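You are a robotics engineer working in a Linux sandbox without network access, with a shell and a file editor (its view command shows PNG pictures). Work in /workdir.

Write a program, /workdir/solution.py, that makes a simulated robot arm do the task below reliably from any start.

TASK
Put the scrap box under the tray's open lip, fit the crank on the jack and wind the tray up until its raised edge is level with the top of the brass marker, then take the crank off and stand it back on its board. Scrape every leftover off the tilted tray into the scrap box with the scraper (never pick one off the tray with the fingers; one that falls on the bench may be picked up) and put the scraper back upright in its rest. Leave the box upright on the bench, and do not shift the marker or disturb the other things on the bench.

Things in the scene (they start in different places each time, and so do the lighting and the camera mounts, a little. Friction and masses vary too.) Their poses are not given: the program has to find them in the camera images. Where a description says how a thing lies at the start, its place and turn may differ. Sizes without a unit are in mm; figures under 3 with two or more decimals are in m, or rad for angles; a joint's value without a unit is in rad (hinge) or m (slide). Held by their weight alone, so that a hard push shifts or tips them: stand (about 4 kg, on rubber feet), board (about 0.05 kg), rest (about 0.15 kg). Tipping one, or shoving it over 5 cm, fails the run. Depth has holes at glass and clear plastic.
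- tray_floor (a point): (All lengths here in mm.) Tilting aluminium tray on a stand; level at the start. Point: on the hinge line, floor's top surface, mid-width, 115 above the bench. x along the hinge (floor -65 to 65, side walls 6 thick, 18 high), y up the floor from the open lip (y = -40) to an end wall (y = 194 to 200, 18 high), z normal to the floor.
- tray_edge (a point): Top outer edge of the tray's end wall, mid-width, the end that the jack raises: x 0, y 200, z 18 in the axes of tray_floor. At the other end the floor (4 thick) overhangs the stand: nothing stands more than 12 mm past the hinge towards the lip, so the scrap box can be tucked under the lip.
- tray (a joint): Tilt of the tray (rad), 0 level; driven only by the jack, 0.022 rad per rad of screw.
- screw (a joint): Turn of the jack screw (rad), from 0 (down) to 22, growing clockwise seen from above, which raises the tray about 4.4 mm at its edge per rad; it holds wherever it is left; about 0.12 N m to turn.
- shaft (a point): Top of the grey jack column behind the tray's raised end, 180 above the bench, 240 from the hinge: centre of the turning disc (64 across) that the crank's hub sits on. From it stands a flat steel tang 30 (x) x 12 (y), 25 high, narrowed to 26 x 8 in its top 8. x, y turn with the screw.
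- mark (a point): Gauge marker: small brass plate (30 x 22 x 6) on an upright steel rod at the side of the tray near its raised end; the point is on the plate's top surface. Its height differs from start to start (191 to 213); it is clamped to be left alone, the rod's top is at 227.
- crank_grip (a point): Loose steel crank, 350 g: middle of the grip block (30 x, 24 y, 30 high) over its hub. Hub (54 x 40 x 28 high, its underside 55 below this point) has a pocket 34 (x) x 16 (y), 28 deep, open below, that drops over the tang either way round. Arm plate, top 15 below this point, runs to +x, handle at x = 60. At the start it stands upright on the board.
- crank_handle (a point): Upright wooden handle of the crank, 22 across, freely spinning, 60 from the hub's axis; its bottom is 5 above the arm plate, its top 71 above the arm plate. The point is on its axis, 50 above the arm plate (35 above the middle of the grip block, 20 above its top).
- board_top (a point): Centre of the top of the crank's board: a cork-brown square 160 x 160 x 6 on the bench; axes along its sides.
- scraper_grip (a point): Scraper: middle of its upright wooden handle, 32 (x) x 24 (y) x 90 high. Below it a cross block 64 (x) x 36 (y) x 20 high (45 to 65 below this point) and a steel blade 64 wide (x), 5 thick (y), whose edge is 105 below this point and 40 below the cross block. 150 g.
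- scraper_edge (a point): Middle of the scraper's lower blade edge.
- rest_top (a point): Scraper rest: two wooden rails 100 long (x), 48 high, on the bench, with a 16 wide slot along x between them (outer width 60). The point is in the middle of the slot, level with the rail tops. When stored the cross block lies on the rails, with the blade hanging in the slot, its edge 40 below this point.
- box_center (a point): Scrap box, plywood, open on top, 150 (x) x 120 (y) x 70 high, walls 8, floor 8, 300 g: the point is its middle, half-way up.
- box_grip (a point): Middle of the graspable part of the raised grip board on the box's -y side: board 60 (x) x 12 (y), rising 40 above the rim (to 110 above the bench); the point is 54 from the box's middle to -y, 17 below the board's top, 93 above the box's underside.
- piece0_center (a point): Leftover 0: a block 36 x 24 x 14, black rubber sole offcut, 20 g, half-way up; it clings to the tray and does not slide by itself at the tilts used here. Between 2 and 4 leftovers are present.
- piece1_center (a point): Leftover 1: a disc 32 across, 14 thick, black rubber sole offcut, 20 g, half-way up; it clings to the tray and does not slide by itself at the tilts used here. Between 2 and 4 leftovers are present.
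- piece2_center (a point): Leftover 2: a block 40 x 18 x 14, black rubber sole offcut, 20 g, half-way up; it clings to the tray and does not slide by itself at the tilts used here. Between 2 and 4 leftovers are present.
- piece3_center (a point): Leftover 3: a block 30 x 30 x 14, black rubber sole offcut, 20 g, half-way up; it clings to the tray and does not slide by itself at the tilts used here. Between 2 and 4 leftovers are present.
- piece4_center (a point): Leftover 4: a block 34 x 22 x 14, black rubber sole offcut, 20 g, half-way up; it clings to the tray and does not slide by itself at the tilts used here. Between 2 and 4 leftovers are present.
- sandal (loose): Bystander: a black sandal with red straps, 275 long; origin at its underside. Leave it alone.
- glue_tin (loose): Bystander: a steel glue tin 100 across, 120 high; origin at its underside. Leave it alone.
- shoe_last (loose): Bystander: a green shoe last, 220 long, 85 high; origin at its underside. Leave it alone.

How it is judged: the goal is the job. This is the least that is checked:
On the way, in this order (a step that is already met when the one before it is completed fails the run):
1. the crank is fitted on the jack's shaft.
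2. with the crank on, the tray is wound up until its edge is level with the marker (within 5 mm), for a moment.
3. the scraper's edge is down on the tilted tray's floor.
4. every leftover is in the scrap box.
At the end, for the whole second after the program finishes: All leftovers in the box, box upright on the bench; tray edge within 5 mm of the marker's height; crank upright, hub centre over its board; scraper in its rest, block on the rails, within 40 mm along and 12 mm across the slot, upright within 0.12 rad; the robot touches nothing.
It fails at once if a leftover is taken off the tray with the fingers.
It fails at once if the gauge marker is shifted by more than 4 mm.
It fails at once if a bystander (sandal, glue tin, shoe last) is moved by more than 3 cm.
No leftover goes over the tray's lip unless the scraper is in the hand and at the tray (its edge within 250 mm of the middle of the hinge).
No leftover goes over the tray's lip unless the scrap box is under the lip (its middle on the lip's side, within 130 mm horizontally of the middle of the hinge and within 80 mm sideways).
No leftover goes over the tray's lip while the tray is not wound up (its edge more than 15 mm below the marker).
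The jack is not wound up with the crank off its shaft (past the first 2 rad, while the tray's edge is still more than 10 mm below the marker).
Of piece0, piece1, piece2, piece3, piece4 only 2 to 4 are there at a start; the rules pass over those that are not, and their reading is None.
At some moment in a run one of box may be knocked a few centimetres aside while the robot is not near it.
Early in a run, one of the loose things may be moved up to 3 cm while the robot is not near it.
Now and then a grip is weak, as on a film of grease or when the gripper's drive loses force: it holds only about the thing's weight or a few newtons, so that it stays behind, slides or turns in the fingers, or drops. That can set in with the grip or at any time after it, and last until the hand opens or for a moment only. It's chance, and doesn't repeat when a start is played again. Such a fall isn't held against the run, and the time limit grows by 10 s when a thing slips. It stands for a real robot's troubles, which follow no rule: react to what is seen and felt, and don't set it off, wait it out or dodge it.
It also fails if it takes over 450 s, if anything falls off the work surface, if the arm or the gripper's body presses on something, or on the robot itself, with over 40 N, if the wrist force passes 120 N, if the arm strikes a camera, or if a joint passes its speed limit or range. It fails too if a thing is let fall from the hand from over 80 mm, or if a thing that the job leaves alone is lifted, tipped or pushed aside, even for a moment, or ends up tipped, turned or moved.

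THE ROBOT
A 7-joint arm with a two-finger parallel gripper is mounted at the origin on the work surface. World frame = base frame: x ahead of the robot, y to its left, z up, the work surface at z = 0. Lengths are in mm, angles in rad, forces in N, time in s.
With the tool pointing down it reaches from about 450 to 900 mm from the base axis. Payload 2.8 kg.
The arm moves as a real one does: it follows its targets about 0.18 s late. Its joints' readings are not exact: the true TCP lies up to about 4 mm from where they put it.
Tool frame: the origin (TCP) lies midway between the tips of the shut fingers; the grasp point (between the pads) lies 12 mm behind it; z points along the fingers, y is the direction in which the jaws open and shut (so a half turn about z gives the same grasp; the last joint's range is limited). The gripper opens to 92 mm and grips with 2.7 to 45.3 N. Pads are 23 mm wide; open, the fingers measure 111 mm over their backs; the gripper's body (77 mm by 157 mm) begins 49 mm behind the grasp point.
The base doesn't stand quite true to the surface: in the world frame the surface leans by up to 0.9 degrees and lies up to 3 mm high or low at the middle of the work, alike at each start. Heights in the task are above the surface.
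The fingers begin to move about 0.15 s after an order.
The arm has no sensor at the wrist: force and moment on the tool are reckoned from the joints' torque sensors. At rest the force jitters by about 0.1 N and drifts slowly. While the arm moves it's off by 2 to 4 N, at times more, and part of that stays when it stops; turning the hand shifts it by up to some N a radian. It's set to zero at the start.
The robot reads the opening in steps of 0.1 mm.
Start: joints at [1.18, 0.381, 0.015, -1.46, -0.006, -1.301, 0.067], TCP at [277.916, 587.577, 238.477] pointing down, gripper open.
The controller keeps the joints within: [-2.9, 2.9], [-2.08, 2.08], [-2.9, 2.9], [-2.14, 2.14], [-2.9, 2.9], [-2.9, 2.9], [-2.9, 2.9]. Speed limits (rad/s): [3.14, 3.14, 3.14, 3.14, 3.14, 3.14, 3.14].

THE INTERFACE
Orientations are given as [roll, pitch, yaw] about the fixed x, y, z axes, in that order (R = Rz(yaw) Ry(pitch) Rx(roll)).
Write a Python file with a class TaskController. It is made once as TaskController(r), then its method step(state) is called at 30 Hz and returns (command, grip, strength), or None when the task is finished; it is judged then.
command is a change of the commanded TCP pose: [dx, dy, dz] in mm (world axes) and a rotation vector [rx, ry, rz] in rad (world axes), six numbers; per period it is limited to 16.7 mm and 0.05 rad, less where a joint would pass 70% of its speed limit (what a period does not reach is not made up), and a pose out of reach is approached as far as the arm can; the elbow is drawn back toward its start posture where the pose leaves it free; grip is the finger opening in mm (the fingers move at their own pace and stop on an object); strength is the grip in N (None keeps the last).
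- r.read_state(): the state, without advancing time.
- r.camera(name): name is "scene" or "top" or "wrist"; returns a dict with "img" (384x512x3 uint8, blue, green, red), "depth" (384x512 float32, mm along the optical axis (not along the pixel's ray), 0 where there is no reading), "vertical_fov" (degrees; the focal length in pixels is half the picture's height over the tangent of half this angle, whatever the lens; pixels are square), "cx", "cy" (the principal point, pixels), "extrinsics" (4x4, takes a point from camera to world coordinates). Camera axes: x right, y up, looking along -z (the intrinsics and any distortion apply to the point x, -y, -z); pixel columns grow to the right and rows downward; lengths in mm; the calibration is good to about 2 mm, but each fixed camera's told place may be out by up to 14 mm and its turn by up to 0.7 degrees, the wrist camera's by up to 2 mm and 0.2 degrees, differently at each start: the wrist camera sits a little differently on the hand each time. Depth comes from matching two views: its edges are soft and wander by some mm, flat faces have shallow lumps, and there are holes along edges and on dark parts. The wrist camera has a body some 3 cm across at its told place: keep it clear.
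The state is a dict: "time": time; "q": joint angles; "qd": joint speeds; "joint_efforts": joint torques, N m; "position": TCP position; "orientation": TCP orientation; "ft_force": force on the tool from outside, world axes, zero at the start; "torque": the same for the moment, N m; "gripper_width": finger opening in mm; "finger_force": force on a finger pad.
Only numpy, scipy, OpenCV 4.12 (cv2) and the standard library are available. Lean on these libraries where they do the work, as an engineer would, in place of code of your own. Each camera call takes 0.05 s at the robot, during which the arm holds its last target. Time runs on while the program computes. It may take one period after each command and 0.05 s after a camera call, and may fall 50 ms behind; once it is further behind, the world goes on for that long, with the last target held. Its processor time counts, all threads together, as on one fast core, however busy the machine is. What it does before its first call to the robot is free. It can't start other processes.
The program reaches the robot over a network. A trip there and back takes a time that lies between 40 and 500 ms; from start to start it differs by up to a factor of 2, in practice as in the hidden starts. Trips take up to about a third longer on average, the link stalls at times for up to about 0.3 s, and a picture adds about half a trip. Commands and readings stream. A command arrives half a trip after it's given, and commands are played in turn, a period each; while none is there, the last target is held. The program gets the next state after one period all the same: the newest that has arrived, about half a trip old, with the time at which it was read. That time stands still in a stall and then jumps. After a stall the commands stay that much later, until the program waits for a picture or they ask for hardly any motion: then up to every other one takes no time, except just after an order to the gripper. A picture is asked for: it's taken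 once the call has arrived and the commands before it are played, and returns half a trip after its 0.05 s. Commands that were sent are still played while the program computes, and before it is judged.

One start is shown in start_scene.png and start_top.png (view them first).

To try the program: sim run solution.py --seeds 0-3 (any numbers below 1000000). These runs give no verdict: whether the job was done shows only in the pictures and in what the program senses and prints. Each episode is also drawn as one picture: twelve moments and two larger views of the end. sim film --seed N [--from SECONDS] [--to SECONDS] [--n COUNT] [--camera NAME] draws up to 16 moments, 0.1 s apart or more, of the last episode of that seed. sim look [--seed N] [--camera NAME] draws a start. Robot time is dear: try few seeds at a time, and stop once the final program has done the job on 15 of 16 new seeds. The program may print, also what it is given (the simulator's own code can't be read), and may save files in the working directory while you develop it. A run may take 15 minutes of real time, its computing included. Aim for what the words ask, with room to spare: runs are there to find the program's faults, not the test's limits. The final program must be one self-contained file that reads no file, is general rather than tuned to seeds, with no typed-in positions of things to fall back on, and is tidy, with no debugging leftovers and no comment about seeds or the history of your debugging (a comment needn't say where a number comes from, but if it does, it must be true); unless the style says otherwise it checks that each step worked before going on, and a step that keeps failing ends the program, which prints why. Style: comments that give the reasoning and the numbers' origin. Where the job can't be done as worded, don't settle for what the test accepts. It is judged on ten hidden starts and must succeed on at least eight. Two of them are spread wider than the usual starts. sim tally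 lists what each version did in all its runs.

View /workdir/start_scene.png

View /workdir/start_top.png

```bash
cd /workdir; ls -la; sim --help; nproc; python3 -c "import numpy, scipy, cv2; print(numpy.__version__, scipy.__version__, cv2.__version__)"; python3 -c "import matplotlib"
```

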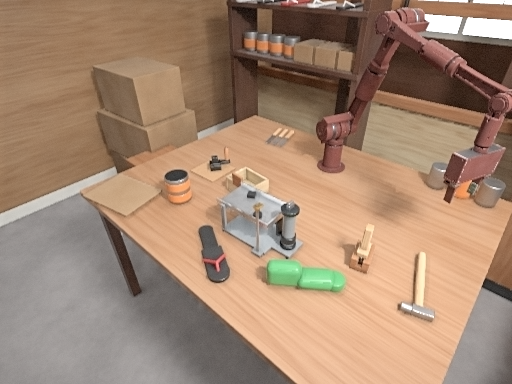

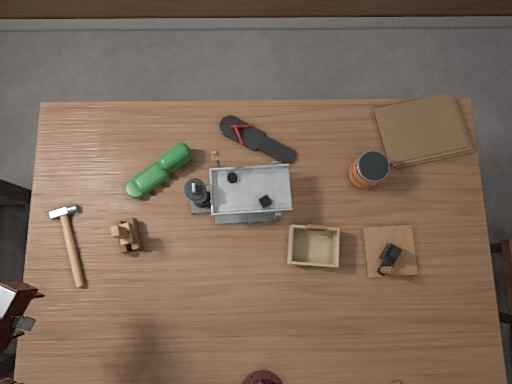

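```text
total 528
drwxr-xr-x  3 agent agent   4096 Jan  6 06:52 .
drwxr-xr-x 23 root  root    4096 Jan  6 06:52 ..
drwxr-xr-x  2 agent agent   4096 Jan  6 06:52 pics
-rw-r--r--  1 agent agent 282633 Jan  1  1970 start_scene.png
-rw-r--r--  1 agent agent 237676 Jan  1  1970 start_top.png
usage: sim [-h] {run,look,film,tally} ...

positional arguments:
  {run,look,film,tally}

options:
  -h, --help            show this help message and exit
4
2.3.5 1.16.1 4.12.0
Traceback (most recent call last):
  File "<string>", line 1, in <module>
    import matplotlib
ModuleNotFoundError: No module named 'matplotlib'
```

```bash
cd /workdir; for c in run look film tally; do sim $c --help; done; ls pics; sim tally
```

```bash
cd /workdir; for s in 1 2 3 4 5 6; do sim look --seed $s --camera top; done; sim look --seed 1 --camera wrist; sim look --seed 1; ls pics
```

```text
usage: sim run [-h] [--seeds SEEDS] [--film] program

positional arguments:
  program

options:
  -h, --help     show this help message and exit
  --seeds SEEDS
  --film
usage: sim look [-h] [--seed SEED] [--camera CAMERA]

options:
  -h, --help       show this help message and exit
  --seed SEED
  --camera CAMERA
usage: sim film [-h] [--seed SEED] [--from START] [--to STOP] [--n N]
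                [--camera CAMERA]

options:
  -h, --help       show this help message and exit
  --seed SEED
  --from START
  --to STOP
  --n N
  --camera CAMERA
usage: sim tally [-h] [program]

positional arguments:
  program

options:
  -h, --help  show this help message and exit
no runs yet
```

```text
picture: /workdir/pics/look_1.png
picture: /workdir/pics/look_2.png
picture: /workdir/pics/look_3.png
picture: /workdir/pics/look_4.png
picture: /workdir/pics/look_5.png
picture: /workdir/pics/look_6.png
picture: /workdir/pics/look_7.png
picture: /workdir/pics/look_8.png
look_1.png
look_2.png
look_3.png
look_4.png
look_5.png
look_6.png
look_7.png
look_8.png
```

```bash
cd /workdir; python3 -c "
import cv2,numpy as np
I=[cv2.imread(f'pics/look_{i}.png') for i in range(1,9)]
print([i.shape for i in I])
cv2.imwrite('m.png',np.vstack([np.hstack(I[0:3]),np.hstack(I[3:6]),np.hstack(I[6:8]+[I[0]*0])]))"
```

View /workdir/m.png

```text
[(384, 512, 3), (384, 512, 3), (384, 512, 3), (384, 512, 3), (384, 512, 3), (384, 512, 3), (384, 512, 3), (384, 512, 3)]
```

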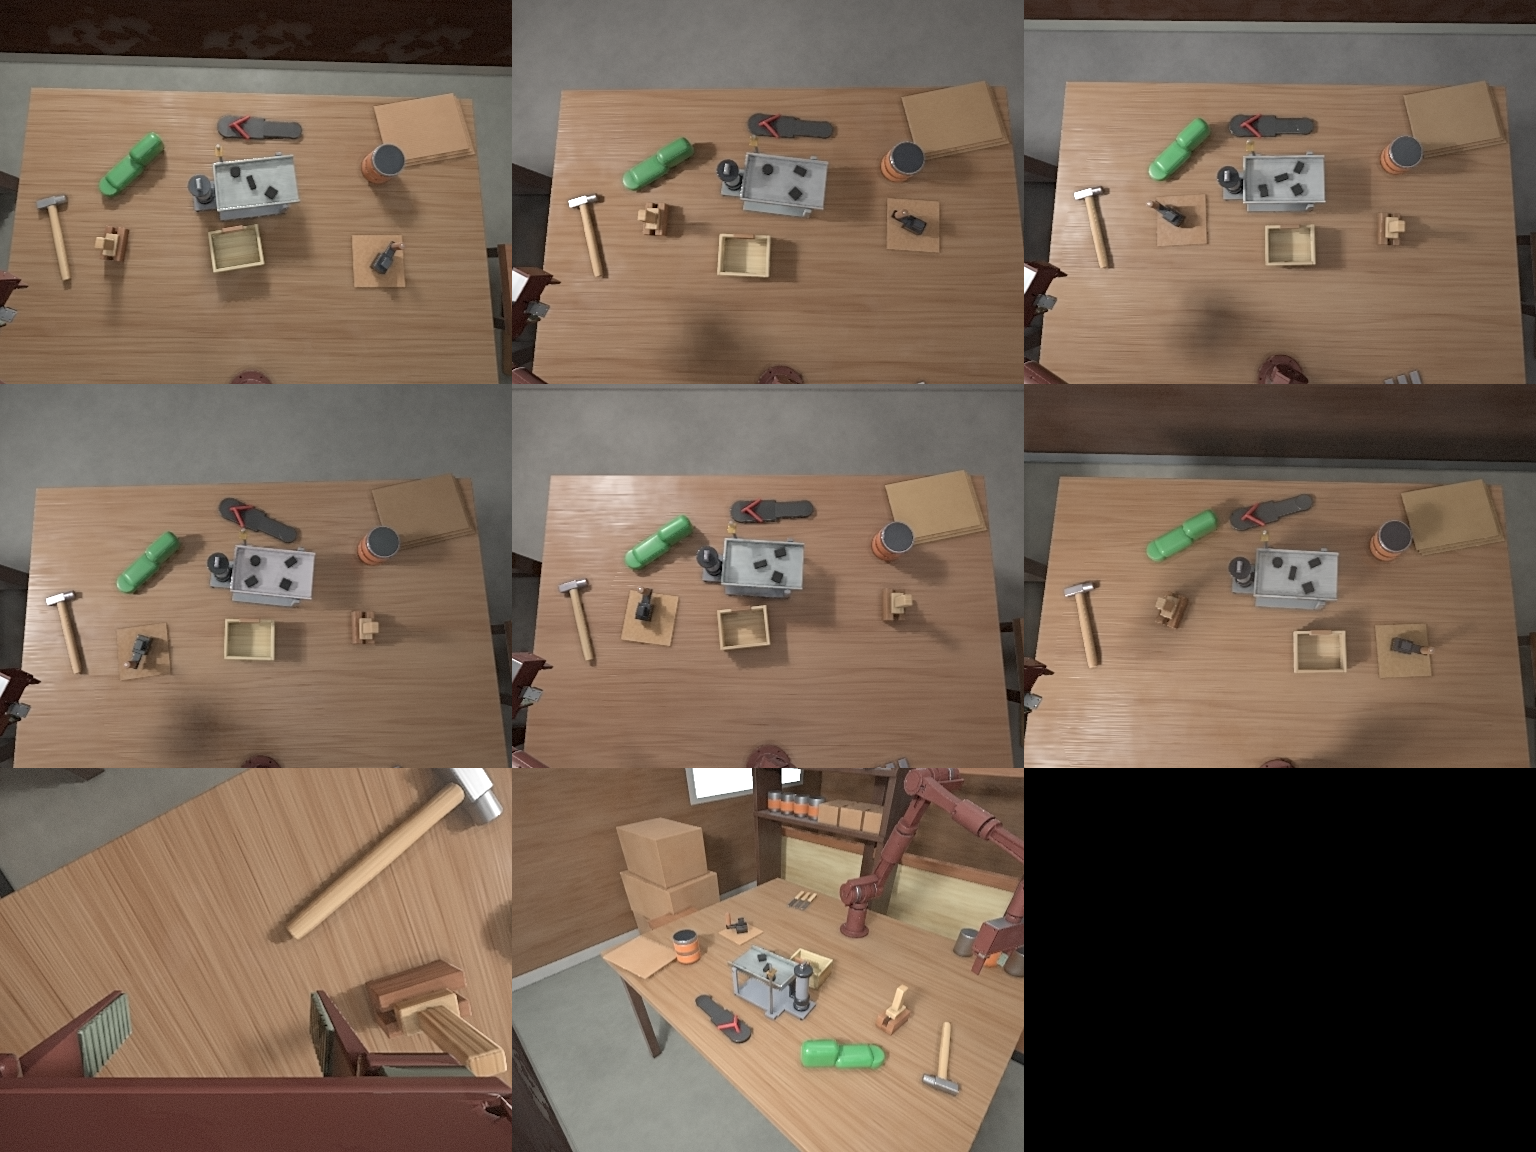

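```bash
mkdir -p /workdir/dev /workdir/data; cd /workdir; cat > dev/ex1.py <<'E'
import numpy as np, pickle, time, os
from scipy.spatial.transform import Rotation as Rot
class TaskController:
    def __init__(s,r):
        s.r=r; s.g=None; s.log=[]; s.pics=[]
    def step(s,st):
        s.st=st
        if s.g is None:
            s.p=np.array(st['position'],float); s.R=Rot.from_euler('xyz',st['orientation']); s.g=s.run(); print(st)
        s.log.append((dict(st),s.p.copy(),s.R.as_rotvec()))
        try: c=next(s.g)
        except StopIteration:
            pickle.dump((s.log,s.pics),open('/workdir/data/ex1_%d.pkl'%len(os.listdir('/workdir/data')),'wb')); return None
        return c,92,20
    def move(s,p,yaw):
        R=Rot.from_euler('xyz',[np.pi,0,yaw]); p=np.array(p,float)
        d=p-s.p; w=(R*s.R.inv()).as_rotvec()
        n=int(max(np.linalg.norm(d)/6,np.linalg.norm(w)/0.025,10))
        u=np.linspace(0,1,n+1); u=u*u*(3-2*u)
        for a in np.diff(u):
            s.p=s.p+d*a; s.R=Rot.from_rotvec(w*a)*s.R
            yield np.r_[d*a,w*a]
        for i in range(30): yield np.zeros(6)
    def pic(s,n):
        t=s.r.read_state()['time']; c=s.r.camera(n); st=s.r.read_state(); s.pics.append((n,c,st)); print(n,t,st['time'],np.round(st['position']-s.p,2),np.round(st['q'],2),np.round(st['ft_force'],1))
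    def run(s):
        for n in ('top','scene','wrist'): s.pic(n)
        y0=s.st['orientation'][2]
        for p,y in [((450,400,380),y0-.5),((560,330,330),y0-1.1),((620,100,380),y0-1.1),((620,100,330),y0-1.1+1.57),((690,100,300),y0-1.1),((690,100,300),y0-1.1-1.57),((620,0,300),y0-1.1),((480,0,250),y0-1.1),((480,-330,250),y0-1.1),((480,-330,180),y0-1.1-1.0)]:
            yield from s.move(p,y); s.pic('wrist')
E
sim run dev/ex1.py --seeds 1
```

```text
seed 1: ran (36.04 s)
  peaks (forces smoothed over 0.04 s; joint_speed as a share of its limit): {'wrist_N': 1.03, 'joint_speed': 0.38}
  printed:
    {'time': 0.0, 'q': array([ 1.17857285,  0.3809114 ,  0.01766235, -1.46256856, -0.00308401,
           -1.29826118,  0.06794138]), 'qd': array([-0.00101899, -0.00026306,  0.00103127,  0.00082871,  0.000432  ,
            0.00117766,  0.00028078]), 'joint_efforts': array([-4.48273929e-02, -2.51354734e+01, -1.02397494e+00,  9.78458691e+00,
           -5.19892370e-01, -2.22903517e-02,  2.82026579e-02]), 'position': array([276.88438925, 587.74441655, 237.030898  ]), 'orientation': array([-3.13801122e+00,  3.34346609e-04,  1.12785932e+00]), 'ft_force': array([0., 0., 0.]), 'torque': array([ 0.0029348 , -0.0067147 ,  0.00198661]), 'finger_force': 0.0, 'gripper_width': 91.625}
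    top 0.0 0.4167 [-0.01  0.01  0.01] [ 1.18  0.38  0.02 -1.46 -0.   -1.3   0.07] [-0.   0.2 -0.1]
    scene 0.4167 1.1083 [ 0.01 -0.    0.02] [ 1.18  0.38  0.02 -1.46 -0.   -1.3   0.07] [-0.2  0.1 -0. ]
    wrist 1.1083 1.7333 [ 0.   -0.01  0.01] [ 1.18  0.38  0.02 -1.46 -0.   -1.3   0.07] [-0.1  0.1  0.2]
    wrist 4.3417 5.0 [ 1.08 -0.16  1.58] [ 0.86  0.26 -0.09 -1.33  0.02 -1.56  0.15] [-2.7  0.2 -0.1]
    wrist 6.8 7.475 [ 1.19 -0.18  1.56] [ 0.67  0.37 -0.1  -1.29  0.03 -1.49  0.54] [-4.7  0.4  0.1]
    wrist 9.825 10.475 [ 1.06 -0.29  1.52] [ 0.29  0.31 -0.08 -1.26  0.02 -1.57  0.18] [-4.1  0.6  0.2]
    wrist 13.55 14.25 [ 0.94 -0.15  1.34] [ 0.16  0.29  0.08 -1.38 -0.02 -1.46 -1.36] [2.1 3.1 0.4]
    wrist 17.3 17.9917 [ 0.98 -0.22  1.49] [ 0.23  0.47 -0.04 -1.21  0.02 -1.47  0.16] [-4.9  1.3  0.1]
    wrist 21.0333 21.7667 [ 1.04 -0.21  1.5 ] [ 0.27  0.48 -0.1  -1.2   0.05 -1.47  1.71] [-5.9  5.1  0.4]
    wrist 24.8333 25.4917 [ 0.83 -0.14  1.29] [ 0.02  0.29  0.06 -1.45 -0.02 -1.4   0.05] [-3.6  1.5  0.5]
    wrist 27.2667 28.0333 [ 0.4  -0.21  1.5 ] [ 0.12  0.04 -0.03 -1.85 -0.   -1.25  0.06] [-3.3  0.6 -0.2]
    wrist 30.8583 31.5583 [ 0.93 -0.22  1.53] [-0.41  0.27 -0.15 -1.59  0.04 -1.28 -0.59] [-3.8  0.3 -0.1]
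    wrist 33.8833 34.55 [ 1.02 -0.2   1.4 ] [-0.4   0.32 -0.16 -1.68  0.05 -1.15  0.4 ] [-7.3  3.3  0.6]
seed 1 drawn, picture: /workdir/pics/film_1_1.png
1 run
```

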